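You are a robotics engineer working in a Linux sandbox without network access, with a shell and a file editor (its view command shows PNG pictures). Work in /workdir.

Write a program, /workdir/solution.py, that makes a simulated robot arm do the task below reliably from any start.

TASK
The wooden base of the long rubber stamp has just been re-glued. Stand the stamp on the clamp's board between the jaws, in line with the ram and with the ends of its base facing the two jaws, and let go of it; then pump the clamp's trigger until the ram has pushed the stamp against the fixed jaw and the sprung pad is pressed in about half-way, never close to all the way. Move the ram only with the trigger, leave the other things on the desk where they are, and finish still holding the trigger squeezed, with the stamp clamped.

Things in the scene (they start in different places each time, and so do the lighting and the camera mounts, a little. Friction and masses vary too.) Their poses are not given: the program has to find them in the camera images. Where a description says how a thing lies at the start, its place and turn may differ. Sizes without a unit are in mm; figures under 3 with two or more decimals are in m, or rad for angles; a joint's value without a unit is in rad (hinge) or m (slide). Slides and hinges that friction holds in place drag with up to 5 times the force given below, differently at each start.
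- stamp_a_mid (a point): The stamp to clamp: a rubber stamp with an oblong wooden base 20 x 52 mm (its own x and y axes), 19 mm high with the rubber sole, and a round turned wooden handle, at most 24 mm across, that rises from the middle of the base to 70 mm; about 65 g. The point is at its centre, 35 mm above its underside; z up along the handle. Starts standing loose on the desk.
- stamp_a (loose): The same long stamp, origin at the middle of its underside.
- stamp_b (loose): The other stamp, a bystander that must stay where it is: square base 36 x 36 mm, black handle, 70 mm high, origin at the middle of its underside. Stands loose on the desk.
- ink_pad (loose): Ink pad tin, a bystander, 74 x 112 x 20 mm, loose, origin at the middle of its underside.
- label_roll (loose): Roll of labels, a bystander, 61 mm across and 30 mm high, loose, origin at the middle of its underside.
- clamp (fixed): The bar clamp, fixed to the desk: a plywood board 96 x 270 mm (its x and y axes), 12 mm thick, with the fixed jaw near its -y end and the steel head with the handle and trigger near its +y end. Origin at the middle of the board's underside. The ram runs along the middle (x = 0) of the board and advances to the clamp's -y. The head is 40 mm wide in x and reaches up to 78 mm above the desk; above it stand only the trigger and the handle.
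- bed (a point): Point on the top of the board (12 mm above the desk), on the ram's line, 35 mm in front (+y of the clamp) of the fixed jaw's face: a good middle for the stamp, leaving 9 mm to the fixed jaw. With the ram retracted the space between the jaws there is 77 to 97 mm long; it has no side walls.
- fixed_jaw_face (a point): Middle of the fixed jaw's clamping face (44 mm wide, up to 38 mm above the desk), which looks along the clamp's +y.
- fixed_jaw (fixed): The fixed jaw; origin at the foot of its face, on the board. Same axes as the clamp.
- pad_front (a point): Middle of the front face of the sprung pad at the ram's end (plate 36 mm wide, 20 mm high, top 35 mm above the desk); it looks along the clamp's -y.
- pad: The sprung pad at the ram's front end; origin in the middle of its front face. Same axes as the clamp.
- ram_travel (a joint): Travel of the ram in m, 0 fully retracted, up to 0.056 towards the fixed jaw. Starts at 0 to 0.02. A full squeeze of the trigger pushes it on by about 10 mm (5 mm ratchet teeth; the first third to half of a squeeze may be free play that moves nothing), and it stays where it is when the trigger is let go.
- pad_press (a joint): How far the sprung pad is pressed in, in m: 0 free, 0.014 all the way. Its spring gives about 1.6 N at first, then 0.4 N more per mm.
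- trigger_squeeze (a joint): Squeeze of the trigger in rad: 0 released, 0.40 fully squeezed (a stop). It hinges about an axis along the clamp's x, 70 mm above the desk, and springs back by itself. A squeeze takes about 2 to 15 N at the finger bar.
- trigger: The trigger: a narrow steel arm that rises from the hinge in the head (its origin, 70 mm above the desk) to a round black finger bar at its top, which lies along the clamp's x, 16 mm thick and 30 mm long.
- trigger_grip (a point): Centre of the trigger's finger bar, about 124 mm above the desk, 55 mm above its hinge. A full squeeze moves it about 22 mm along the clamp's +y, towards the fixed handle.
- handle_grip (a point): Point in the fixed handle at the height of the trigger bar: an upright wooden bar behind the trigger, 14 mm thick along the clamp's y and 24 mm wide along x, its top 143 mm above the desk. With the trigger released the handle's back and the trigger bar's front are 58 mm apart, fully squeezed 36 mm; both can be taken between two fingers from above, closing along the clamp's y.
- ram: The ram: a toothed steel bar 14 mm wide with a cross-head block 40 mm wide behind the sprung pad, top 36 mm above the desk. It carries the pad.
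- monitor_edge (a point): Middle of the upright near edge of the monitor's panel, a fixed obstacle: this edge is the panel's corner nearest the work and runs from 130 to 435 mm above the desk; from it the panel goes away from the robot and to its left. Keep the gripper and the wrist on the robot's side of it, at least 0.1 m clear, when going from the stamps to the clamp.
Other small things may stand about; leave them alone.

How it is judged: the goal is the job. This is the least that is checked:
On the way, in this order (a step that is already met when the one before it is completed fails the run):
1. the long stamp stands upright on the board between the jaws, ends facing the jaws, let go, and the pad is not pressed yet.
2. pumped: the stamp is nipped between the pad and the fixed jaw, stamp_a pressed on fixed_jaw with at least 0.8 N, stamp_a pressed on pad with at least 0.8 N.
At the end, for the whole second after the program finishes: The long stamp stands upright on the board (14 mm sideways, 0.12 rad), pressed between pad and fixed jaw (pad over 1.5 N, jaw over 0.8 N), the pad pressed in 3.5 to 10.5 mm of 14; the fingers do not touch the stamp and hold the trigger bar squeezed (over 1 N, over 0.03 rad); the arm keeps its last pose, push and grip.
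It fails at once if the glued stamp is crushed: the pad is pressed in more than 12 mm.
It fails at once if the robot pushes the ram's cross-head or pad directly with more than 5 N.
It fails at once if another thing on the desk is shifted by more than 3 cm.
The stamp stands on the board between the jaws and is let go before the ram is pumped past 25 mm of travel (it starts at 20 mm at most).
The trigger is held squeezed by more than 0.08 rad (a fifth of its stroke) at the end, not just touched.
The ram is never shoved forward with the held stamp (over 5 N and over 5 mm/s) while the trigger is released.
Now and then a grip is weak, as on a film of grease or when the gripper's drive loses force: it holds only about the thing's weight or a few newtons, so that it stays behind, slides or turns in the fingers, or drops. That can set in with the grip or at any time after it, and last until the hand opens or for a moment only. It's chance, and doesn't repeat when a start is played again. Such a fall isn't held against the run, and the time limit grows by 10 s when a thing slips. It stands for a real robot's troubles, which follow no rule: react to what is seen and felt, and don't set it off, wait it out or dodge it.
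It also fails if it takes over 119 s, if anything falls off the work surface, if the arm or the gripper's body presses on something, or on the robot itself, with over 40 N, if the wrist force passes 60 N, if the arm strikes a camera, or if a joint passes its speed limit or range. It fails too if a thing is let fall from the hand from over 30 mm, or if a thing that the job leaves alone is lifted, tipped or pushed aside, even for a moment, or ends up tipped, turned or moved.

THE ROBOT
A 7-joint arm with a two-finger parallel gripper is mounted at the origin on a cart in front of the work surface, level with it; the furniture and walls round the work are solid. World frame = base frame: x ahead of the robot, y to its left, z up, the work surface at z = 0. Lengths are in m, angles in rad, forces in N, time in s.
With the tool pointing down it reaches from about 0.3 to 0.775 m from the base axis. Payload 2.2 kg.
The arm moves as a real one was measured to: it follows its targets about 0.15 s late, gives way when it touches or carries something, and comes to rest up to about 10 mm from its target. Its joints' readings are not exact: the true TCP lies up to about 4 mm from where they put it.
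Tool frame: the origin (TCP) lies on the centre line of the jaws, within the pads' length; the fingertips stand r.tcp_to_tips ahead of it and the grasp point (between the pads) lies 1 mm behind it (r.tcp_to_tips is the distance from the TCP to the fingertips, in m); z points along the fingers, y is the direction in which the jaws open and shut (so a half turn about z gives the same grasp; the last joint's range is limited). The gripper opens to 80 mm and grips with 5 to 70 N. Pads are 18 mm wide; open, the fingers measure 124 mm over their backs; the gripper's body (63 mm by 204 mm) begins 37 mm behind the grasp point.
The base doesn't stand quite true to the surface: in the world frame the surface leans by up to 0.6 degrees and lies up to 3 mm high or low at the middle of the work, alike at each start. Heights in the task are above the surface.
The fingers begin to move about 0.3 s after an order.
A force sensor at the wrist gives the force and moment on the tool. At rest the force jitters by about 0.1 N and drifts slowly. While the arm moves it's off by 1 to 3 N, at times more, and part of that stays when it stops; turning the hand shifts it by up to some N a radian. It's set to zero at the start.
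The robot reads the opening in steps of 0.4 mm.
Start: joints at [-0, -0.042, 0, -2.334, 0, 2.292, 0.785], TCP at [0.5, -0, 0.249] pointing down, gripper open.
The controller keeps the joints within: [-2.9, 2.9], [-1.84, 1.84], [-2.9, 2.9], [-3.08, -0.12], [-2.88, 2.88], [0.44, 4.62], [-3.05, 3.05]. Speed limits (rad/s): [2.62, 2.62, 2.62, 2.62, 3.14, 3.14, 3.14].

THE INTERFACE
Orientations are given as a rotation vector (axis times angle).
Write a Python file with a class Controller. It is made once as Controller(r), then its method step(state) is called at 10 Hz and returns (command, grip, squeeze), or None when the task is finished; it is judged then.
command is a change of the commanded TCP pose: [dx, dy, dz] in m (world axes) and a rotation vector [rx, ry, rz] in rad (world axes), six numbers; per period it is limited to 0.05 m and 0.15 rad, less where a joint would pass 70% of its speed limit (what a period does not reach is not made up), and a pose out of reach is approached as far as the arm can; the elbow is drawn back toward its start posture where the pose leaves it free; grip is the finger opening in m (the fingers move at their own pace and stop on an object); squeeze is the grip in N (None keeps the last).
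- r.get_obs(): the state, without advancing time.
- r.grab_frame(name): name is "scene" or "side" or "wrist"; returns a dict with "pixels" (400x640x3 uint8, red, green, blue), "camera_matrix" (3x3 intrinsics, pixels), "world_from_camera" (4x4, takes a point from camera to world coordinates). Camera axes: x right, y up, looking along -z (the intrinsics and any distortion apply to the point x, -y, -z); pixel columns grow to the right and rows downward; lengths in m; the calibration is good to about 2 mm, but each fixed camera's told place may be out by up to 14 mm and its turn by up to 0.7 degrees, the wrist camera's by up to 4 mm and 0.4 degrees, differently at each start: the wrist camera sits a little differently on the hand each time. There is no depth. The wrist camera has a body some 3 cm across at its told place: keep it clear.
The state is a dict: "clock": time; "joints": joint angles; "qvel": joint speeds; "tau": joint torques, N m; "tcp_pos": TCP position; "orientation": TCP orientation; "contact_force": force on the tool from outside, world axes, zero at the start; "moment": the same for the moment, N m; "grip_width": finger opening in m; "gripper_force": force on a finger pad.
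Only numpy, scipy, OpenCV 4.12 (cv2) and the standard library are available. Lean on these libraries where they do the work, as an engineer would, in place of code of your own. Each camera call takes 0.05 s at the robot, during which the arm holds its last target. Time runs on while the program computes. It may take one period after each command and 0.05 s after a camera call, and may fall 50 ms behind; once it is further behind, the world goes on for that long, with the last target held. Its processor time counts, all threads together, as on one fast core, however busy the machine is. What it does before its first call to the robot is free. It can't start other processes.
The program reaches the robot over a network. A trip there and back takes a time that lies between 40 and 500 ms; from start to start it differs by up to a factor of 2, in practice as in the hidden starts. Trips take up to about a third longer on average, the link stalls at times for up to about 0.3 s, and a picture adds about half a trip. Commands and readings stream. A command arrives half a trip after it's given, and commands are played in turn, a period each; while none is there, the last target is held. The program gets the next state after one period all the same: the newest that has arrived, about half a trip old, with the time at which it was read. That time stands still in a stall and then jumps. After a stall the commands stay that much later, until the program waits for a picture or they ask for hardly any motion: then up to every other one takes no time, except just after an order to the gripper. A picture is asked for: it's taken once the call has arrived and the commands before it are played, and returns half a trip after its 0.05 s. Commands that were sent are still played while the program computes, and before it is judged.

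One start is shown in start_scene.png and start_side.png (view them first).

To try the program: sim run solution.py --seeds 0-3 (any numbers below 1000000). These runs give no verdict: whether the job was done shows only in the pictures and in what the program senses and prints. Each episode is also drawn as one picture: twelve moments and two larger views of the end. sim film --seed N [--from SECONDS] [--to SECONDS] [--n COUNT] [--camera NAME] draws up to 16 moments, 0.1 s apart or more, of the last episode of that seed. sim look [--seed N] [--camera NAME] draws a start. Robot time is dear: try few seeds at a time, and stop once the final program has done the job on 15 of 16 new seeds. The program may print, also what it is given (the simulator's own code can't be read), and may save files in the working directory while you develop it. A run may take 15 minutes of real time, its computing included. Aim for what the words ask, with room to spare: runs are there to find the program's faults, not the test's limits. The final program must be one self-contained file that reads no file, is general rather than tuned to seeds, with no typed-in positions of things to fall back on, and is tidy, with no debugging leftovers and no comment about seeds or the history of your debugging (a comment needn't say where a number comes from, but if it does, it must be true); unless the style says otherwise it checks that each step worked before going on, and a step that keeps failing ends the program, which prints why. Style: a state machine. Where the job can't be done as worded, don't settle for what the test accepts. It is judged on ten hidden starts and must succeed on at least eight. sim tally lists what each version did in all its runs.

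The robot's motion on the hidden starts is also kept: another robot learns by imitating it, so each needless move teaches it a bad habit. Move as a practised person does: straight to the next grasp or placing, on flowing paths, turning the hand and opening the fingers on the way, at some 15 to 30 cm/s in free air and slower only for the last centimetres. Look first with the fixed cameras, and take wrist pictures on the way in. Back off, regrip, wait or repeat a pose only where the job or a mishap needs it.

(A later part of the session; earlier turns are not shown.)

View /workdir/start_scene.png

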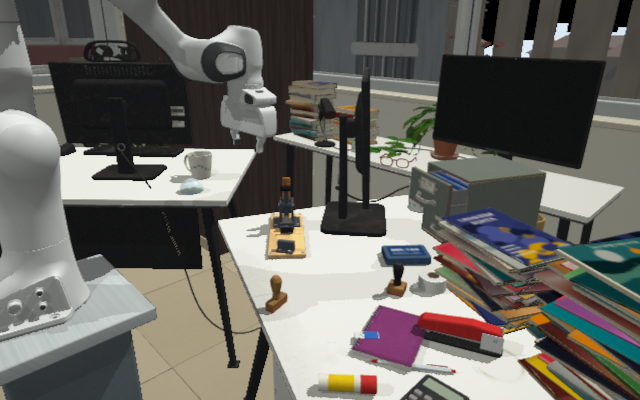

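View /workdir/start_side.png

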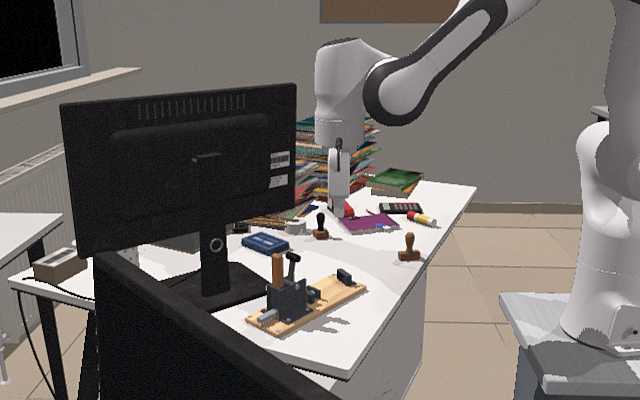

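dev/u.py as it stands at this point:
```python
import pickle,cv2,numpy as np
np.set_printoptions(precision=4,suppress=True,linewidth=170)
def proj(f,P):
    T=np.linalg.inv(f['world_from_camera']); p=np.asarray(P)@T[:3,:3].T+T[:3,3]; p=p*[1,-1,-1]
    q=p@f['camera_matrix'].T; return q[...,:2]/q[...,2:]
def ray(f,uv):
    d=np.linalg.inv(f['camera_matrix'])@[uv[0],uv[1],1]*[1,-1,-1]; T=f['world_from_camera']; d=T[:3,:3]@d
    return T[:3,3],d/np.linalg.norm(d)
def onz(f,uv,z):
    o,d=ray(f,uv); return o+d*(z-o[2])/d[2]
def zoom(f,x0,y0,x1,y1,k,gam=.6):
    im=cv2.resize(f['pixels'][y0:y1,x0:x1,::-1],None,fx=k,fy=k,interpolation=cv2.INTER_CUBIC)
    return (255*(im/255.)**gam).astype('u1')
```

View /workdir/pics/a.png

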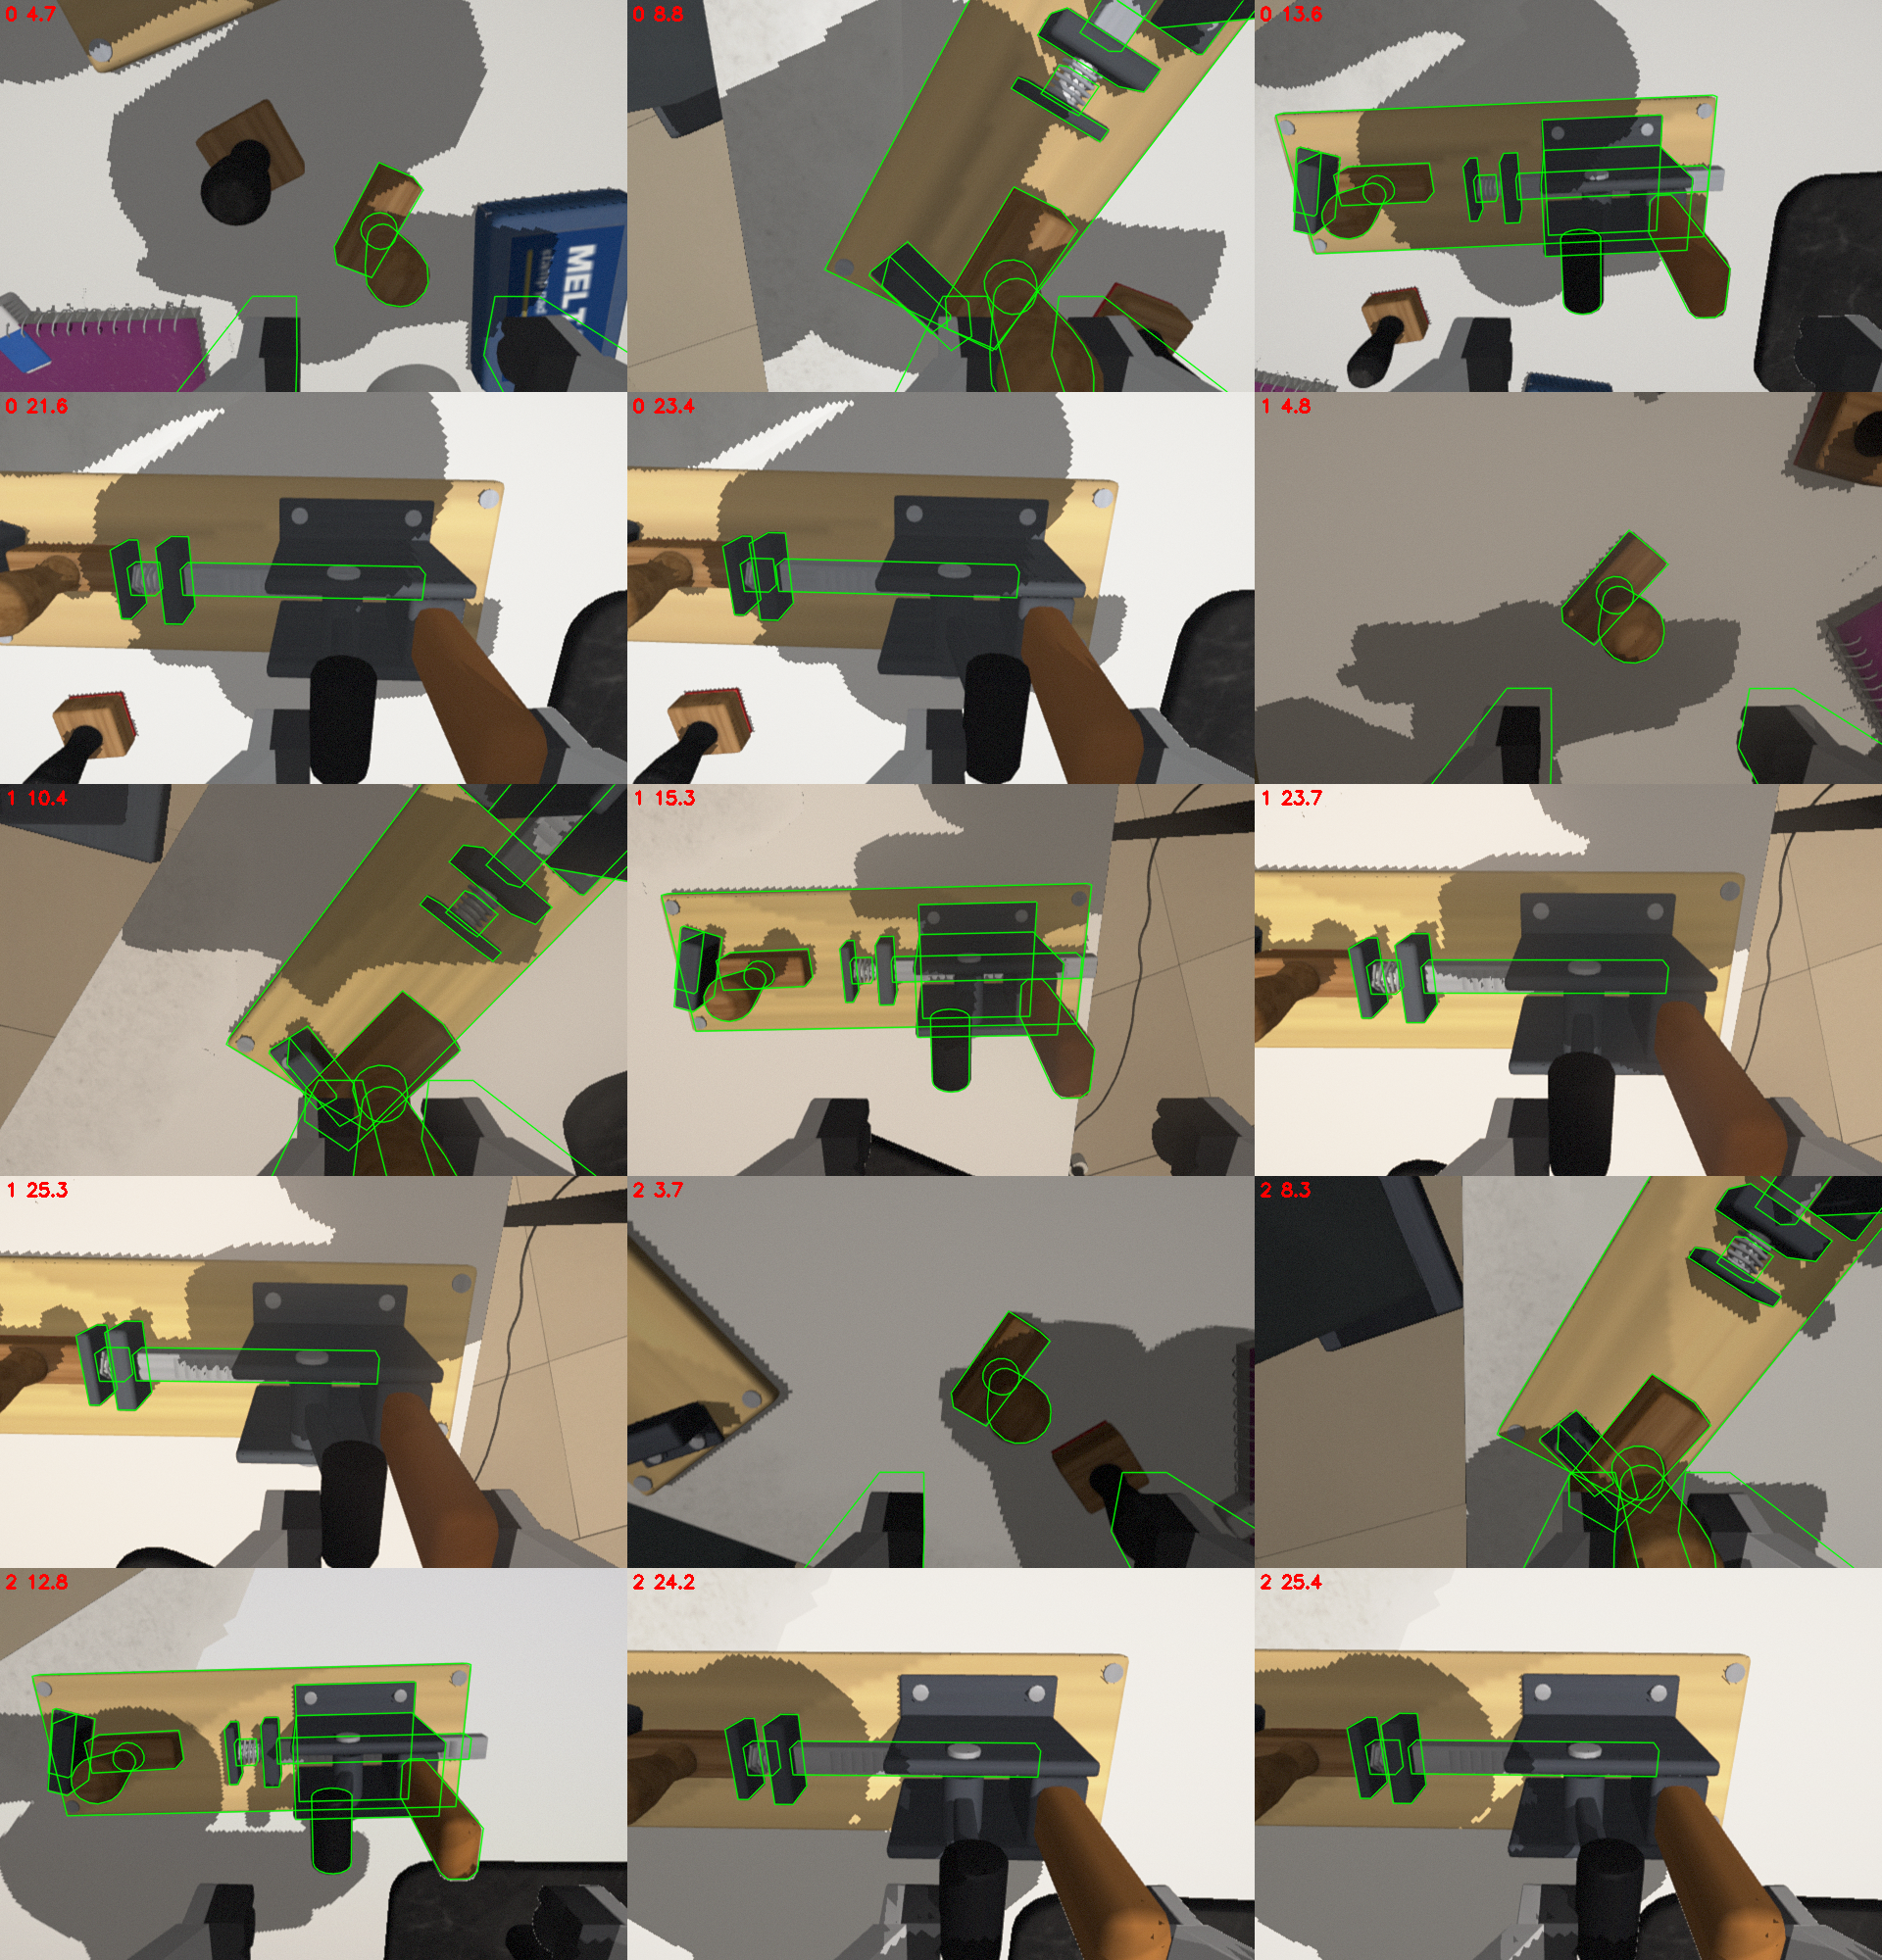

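```bash
cd /workdir; cat > dev/lg.py <<'E'
import sys; sys.path.insert(0,'dev')
from u import *
log,fr=pickle.load(open(f'data/r{sys.argv[1]}.pkl','rb')); a,b=map(float,sys.argv[2:4])
for st,g,tr,gr,cur in log:
  if a<st['clock']<b: print('%.2f'%st['clock'],cur[:6],np.round((st['tcp_pos']-g[:3])*1000,1),np.round(g[:3]*1000).astype(int),np.round(g[3:],2),'%.1f %.1f %.1f'%(gr*1000,st['grip_width']*1000,st['gripper_force']),np.round(st['contact_force'],1))
E
python3 dev/lg.py 2 19 26; python3 dev/lg.py 1 6.5 11.5
```

View /workdir/pics/film_17_0.png

```text
19.14 pump [ -4.  -10.2  -1.8] [560 -80 125] [2.29 0.   0.  ] 34.0 55.6 3.9 [-6.4 -3.7  4. ]
19.25 pump [-3.6 -9.8 -1.1] [560 -80 125] [2.29 0.   0.  ] 34.0 51.4 16.5 [ 6.5 -0.1 -4.5]
19.34 pump [-2.3 -8.4 -0.5] [560 -80 125] [2.29 0.   0.  ] 34.0 47.6 15.0 [ 7.   1.  -7.1]
19.45 pump [-0.7 -6.9 -0. ] [560 -80 125] [2.29 0.   0.  ] 34.0 43.5 9.6 [ 3.5 -1.8 -4.7]
19.55 pump [-0.4 -6.6  0. ] [560 -80 125] [2.29 0.   0.  ] 34.0 42.3 12.9 [ 7.6  0.6 -8.4]
19.65 pump [ 1.1 -5.3  0.3] [560 -80 125] [2.29 0.   0.  ] 34.0 38.2 11.9 [ 7.4  0.8 -7.9]
19.74 pump [ 2.2 -4.3  0.2] [560 -80 125] [2.29 0.   0.  ] 38.3 35.5 30.0 [ 1.2 -1.  -2.7]
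19.86 pump [ 3.6 -3.1  0.2] [559 -82 125] [2.29 0.   0.  ] 42.7 35.5 30.0 [ 1.3 -1.4 -2.8]
19.96 pump [ 5.  -1.8  0.2] [557 -83 125] [2.29 0.   0.  ] 47.0 35.5 30.0 [ 1.5 -1.  -2.8]
20.02 pump [ 6.4 -0.6  0.2] [556 -84 125] [2.29 0.   0.  ] 51.3 35.5 30.0 [ 1.4 -1.1 -2.5]
20.15 pump [7.9 0.7 0.2] [554 -85 125] [2.29 0.   0.  ] 55.7 35.5 30.0 [ 1.5 -1.1 -3. ]
20.24 pump [9.3 1.8 0.2] [553 -87 125] [2.29 0.   0.  ] 60.0 35.5 30.0 [ 1.2 -0.7 -2.9]
20.35 pump [10.6  2.9  0.2] [551 -88 125] [2.29 0.   0.  ] 60.0 36.3 3.4 [-4.  -2.   3.1]
20.46 pump [10.1  1.9 -0.1] [551 -88 125] [2.29 0.   0.  ] 55.7 39.3 0.6 [-1.9  0.8  1.1]
20.94 pump [ 4.3 -4.  -2.9] [553 -87 125] [2.29 0.   0.  ] 51.3 59.3 0.4 [-1.3 -0.1 -0.9]
21.04 pump [ 2.4 -5.6 -3.2] [554 -85 125] [2.29 0.   0.  ] 47.0 60.1 1.3 [-2.4 -0.3 -0.4]
21.16 pump [ 0.8 -7.1 -3.3] [556 -84 125] [2.29 0.   0.  ] 42.7 60.1 0.3 [-1.3  0.7 -0.6]
21.23 pump [-0.6 -8.3 -3.3] [557 -83 125] [2.29 0.   0.  ] 38.3 60.1 0.4 [-1.6  0.4 -0.3]
21.35 pump [-2.  -9.4 -3.3] [559 -82 125] [2.29 0.   0.  ] 34.0 59.3 0.9 [-1.6 -0.6  1.5]
21.43 pump [ -3.3 -10.6  -2.8] [560 -80 125] [2.29 0.   0.  ] 34.0 56.3 3.0 [-5.5 -2.4  1.8]
21.55 pump [ -3.2 -10.4  -2.1] [560 -80 125] [2.29 0.   0.  ] 34.0 51.8 10.7 [ 0.4 -1.6 -4.9]
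21.66 pump [-1.7 -9.  -1.3] [560 -80 125] [2.29 0.   0.  ] 34.0 47.6 14.3 [  7.6   0.  -10.9]
21.75 pump [-0.3 -7.6 -0.8] [560 -80 125] [2.29 0.   0.  ] 34.0 43.5 11.4 [ 5.  -1.2 -7.8]
21.85 pump [ 1.3 -6.1 -0.5] [560 -80 125] [2.29 0.   0.  ] 34.0 39.3 12.1 [ 5.9 -0.9 -6.8]
21.96 pump [ 2.7 -4.9 -0.6] [560 -80 125] [2.29 0.   0.  ] 38.3 35.5 30.0 [ 2.6 -1.3 -4.2]
22.05 pump [ 4.2 -3.7 -0.6] [559 -82 125] [2.29 0.   0.  ] 42.7 35.5 30.0 [ 2.9 -1.7 -4.1]
22.14 pump [ 5.6 -2.4 -0.6] [557 -83 125] [2.29 0.   0.  ] 47.0 35.5 30.0 [ 2.5 -1.5 -4.2]
22.25 pump [ 7.  -1.2 -0.6] [556 -84 125] [2.29 0.   0.  ] 51.3 35.5 30.0 [ 2.7 -1.7 -4.1]
22.35 pump [ 8.4  0.1 -0.6] [554 -85 125] [2.29 0.   0.  ] 55.7 35.5 30.0 [ 2.6 -1.7 -4.2]
22.46 pump [ 9.8  1.2 -0.6] [553 -87 125] [2.29 0.   0.  ] 60.0 35.9 10.1 [-2.2 -1.3  0.3]
22.54 pump [10.6  1.6 -0.8] [551 -88 125] [2.29 0.   0.  ] 60.0 37.8 1.1 [-3.1 -0.4  2. ]
22.62 tighte [10.4  1.3 -0.9] [551 -88 125] [2.29 0.   0.  ] 56.8 41.6 0.6 [-1.5 -0.1  1.1]
23.10 tighte [ 5.4 -3.3 -3.5] [552 -87 125] [2.29 0.   0.  ] 53.6 59.7 0.3 [-0.8  0.3 -0.5]
23.21 tighte [ 4.4 -4.2 -3.5] [553 -86 125] [2.29 0.   0.  ] 50.4 60.1 0.3 [-0.9  0.3 -0.5]
23.31 tighte [ 3.3 -5.1 -3.5] [554 -85 125] [2.29 0.   0.  ] 47.2 60.1 0.3 [-0.9  0.2 -0.4]
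23.40 tighte [ 2.3 -5.9 -3.5] [555 -84 125] [2.29 0.   0.  ] 47.2 60.1 0.3 [-0.9  0.4 -0.5]
23.50 tighte [ 2.3 -6.  -3.4] [555 -84 125] [2.29 0.   0.  ] 47.2 59.0 0.9 [-2.6 -0.5  2.2]
23.60 tighte [ 2.5 -5.9 -3. ] [555 -84 125] [2.29 0.   0.  ] 47.2 55.9 0.9 [-2.6 -0.   2. ]
23.68 tighte [ 2.7 -5.8 -2.7] [555 -84 125] [2.29 0.   0.  ] 47.2 54.1 0.7 [-1.8  0.6  0.7]
23.80 tighte [ 2.8 -5.4 -2.4] [555 -84 125] [2.29 0.   0.  ] 47.2 49.9 0.8 [-1.3 -0.8  1.9]
23.88 tighte [ 3.  -5.4 -2.1] [555 -84 125] [2.29 0.   0.  ] 45.6 48.0 1.0 [-1.6 -0.3  0.7]
24.32 tighte [ 2.4 -5.7 -2. ] [556 -84 125] [2.29 0.   0.  ] 43.9 47.2 2.3 [-0.  -0.6 -0.2]
24.40 tighte [ 1.8 -6.3 -2. ] [557 -83 125] [2.29 0.   0.  ] 42.3 47.2 2.3 [-0.  -0.6 -0.1]
24.52 tighte [ 1.2 -6.9 -2. ] [557 -83 125] [2.29 0.   0.  ] 42.3 47.2 2.3 [-0.1 -0.5 -0.1]
24.62 tighte [ 1.2 -6.8 -2. ] [557 -83 125] [2.29 0.   0.  ] 42.3 47.2 2.2 [ 0.1 -0.5  0.1]
24.72 tighte [ 1.2 -6.8 -2. ] [557 -83 125] [2.29 0.   0.  ] 42.3 46.9 6.5 [ 3.4  1.5 -3.1]
24.82 tighte [ 1.6 -6.3 -1.8] [557 -83 125] [2.29 0.   0.  ] 42.3 45.7 10.1 [ 3.9 -2.  -6.3]
24.92 tighte [ 2.2 -5.9 -1.6] [557 -83 125] [2.29 0.   0.  ] 42.3 44.6 12.2 [ 4.2 -1.9 -6.2]
25.02 hold [ 2.7 -5.3 -1.4] [557 -83 125] [2.29 0.   0.  ] 42.3 42.7 12.0 [ 4.  -1.4 -5.1]
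6.59 grasp [1.  1.1 4.1] [ 522 -373   49] [-0.26  0.    0.  ] 0.0 55.9 0.0 [-0.3 -0.1 -0.3]
6.68 grasp [1.4 0.6 4.2] [ 522 -373   49] [-0.26  0.    0.  ] 0.0 55.9 0.0 [-0.6 -0.5 -0.2]
6.82 grasp [1.6 0.1 4.3] [ 522 -373   49] [-0.26  0.    0.  ] 0.0 54.8 0.0 [-0.3 -0.1 -0.3]
6.92 grasp [ 1.5 -0.1  3.8] [ 522 -373   49] [-0.26  0.    0.  ] 0.0 46.9 0.0 [-0.8  0.2 -0.2]
6.96 grasp [ 1.4 -0.1  3.4] [ 522 -373   49] [-0.26  0.    0.  ] 0.0 42.7 0.0 [-0.9  0.4  0.2]
7.11 grasp [ 1.2 -0.4  1.8] [ 522 -373   49] [-0.26  0.    0.  ] 0.0 28.0 0.0 [-0.4  0.5  0.2]
7.19 carry [ 1.6 -0.8  0.7] [ 522 -373   50] [-0.26  0.    0.  ] 0.0 21.5 29.9 [-0.9  0.1  0.5]
7.30 carry [ 5.  -2.5 -5.1] [ 519 -371   55] [-0.26  0.    0.  ] 0.0 21.5 29.8 [-0.9 -0.1  1.3]
7.40 carry [ 12.3  -7.4 -18.3] [ 511 -366   68] [-0.25  0.    0.  ] 0.0 20.0 30.0 [-0.2 -0.4 -0.2]
7.52 carry [ 22.4 -17.  -36.8] [ 501 -357   86] [-0.21  0.    0.  ] 0.0 20.0 29.9 [-0.6 -0.2 -0.6]
7.58 carry [ 32.3 -30.1 -53. ] [ 491 -344  101] [-0.14  0.    0.  ] 0.0 20.0 29.9 [-0.6 -0.3 -0.7]
7.70 carry [ 40.4 -44.4 -65.2] [ 483 -330  113] [-0.06  0.    0.  ] 0.0 20.0 29.9 [-0.2 -0.4 -0.7]
7.80 carry [ 46.9 -59.4 -74. ] [ 477 -315  122] [0.04 0.   0.  ] 0.0 20.0 29.9 [-0.4 -0.4 -0.5]
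7.90 carry [ 50.5 -73.7 -76.7] [ 471 -300  129] [0.13 0.   0.  ] 0.0 20.0 29.9 [-0.2 -0.8 -1.9]
8.02 carry [ 49.8 -82.9 -66.7] [ 467 -286  135] [0.24 0.   0.  ] 0.0 20.0 29.9 [-0.8  0.4  0. ]
8.11 carry [ 47.3 -87.6 -53.8] [ 463 -271  139] [0.34 0.   0.  ] 0.0 20.0 29.9 [-0.1 -0.2  0. ]
8.20 carry [ 42.6 -87.8 -41.1] [ 460 -257  142] [0.44 0.   0.  ] 0.0 20.0 29.9 [ 0.2  1.9 -1.2]
8.31 carry [ 35.1 -83.1 -30. ] [ 458 -243  144] [0.55 0.   0.  ] 0.0 20.0 29.9 [-1.9  1.7  0.9]
8.41 carry [ 28.7 -79.8 -23.7] [ 456 -229  145] [0.66 0.   0.  ] 0.0 20.0 29.9 [ 1.4 -0.5  0.7]
8.49 carry [ 24.5 -80.2 -20. ] [ 455 -215  145] [0.77 0.   0.  ] 0.0 20.0 29.9 [ 0.7  1.1 -2.1]
8.62 carry [ 19.1 -74.8 -15.1] [ 454 -201  145] [0.88 0.   0.  ] 0.0 20.0 29.9 [ 0.7  1.6 -2.1]
8.72 carry [ 15.8 -73.5 -11.4] [ 454 -187  145] [0.98 0.   0.  ] 0.0 20.0 29.9 [ 0.1  0.1 -1.4]
8.82 carry [ 12.4 -72.3  -7.9] [ 455 -174  143] [1.09 0.   0.  ] 0.0 20.0 29.9 [ 0.9 -0.5 -0.8]
8.92 carry [  8.8 -71.2  -4.7] [ 456 -161  141] [1.2  0.   0.01] 0.0 20.0 29.9 [-1.4  1.4 -1.4]
9.01 carry [  5.  -71.3  -1.7] [ 458 -148  139] [1.32 0.   0.01] 0.0 20.0 29.9 [-0.6  0.7 -2.3]
9.09 carry [  0.7 -72.5   1.6] [ 461 -136  136] [1.43 0.   0.01] 0.0 20.0 29.9 [-0.   0.7 -1.6]
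9.21 carry [ -4.6 -68.9   5. ] [ 465 -124  132] [1.54 0.   0.01] 0.0 20.0 29.9 [1.  1.1 0.8]
9.32 carry [-10.6 -65.2   9. ] [ 471 -113  128] [1.65 0.   0.01] 0.0 20.0 29.9 [ 0.9  1.5 -1.5]
9.41 carry [-18.8 -62.5  13.9] [ 479 -103  122] [1.75 0.   0.01] 0.0 20.0 29.9 [ 0.1  2.5 -1.9]
9.47 carry [-30.3 -60.2  19.9] [491 -98 115] [1.84 0.   0.01] 0.0 20.0 29.9 [-0.5  2.8 -1. ]
9.61 carry [-40.6 -41.4  22.8] [503 -99 110] [1.88 0.   0.01] 0.0 20.0 29.9 [-0.5  2.5 -0.8]
9.70 carry [-44.6 -28.3  23.8] [ 509 -101  107] [1.89 0.   0.01] 0.0 20.0 29.9 [1.1 1.6 0. ]
9.82 carry [-41.9 -15.   23.2] [ 510 -101  107] [1.89 0.   0.01] 0.0 20.0 29.9 [2.2 1.8 1.3]
9.91 place [-38.2  -5.6  21.2] [ 510 -101  107] [1.89 0.   0.01] 0.0 20.0 29.9 [-0.4  2.9 -0.8]
10.52 place [-4.2 -2.3  2.8] [ 510 -101  105] [1.89 0.   0.01] 0.0 20.0 29.9 [ 0.3  2.1 -0.6]
10.65 place [-4.  -1.   7.9] [ 510 -102  100] [1.89 0.01 0.01] 0.0 20.0 29.9 [ 0.1  2.7 -0.6]
10.76 place [-4.2 -0.6 15.3] [ 510 -102   92] [1.89 0.01 0.02] 0.0 20.0 29.9 [-0.3  2.4 -1. ]
10.85 place [-3.4  0.6 24.2] [ 510 -103   84] [1.89 0.01 0.02] 0.0 20.0 29.9 [-0.7  2.9 -0.3]
10.93 place [-2.1  2.7 33.2] [ 510 -103   75] [1.89 0.01 0.02] 0.0 20.0 29.9 [ 0.2  2.9 -0.1]
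11.04 place [-2.1  3.8 39.5] [ 510 -103   68] [1.89 0.01 0.02] 0.0 20.0 29.9 [-0.5  2.3  0.3]
11.15 place [-3.3  2.8 40.4] [ 510 -103   63] [1.89 0.01 0.02] 0.0 20.0 29.9 [ 0.3  2.6 -0.9]
11.24 place [-4.3  1.4 36.9] [ 510 -103   61] [1.89 0.01 0.02] 0.0 20.0 29.9 [-0.   3.5  0. ]
11.36 place [-4.9  0.4 27.3] [ 510 -103   61] [1.89 0.01 0.02] 0.0 20.0 29.9 [ 0.5  3.1 -0.3]
11.43 place [-5.1  0.  22.3] [ 510 -103   59] [1.89 0.01 0.02] 0.0 20.0 29.9 [-0.8  1.9 -1.6]
```

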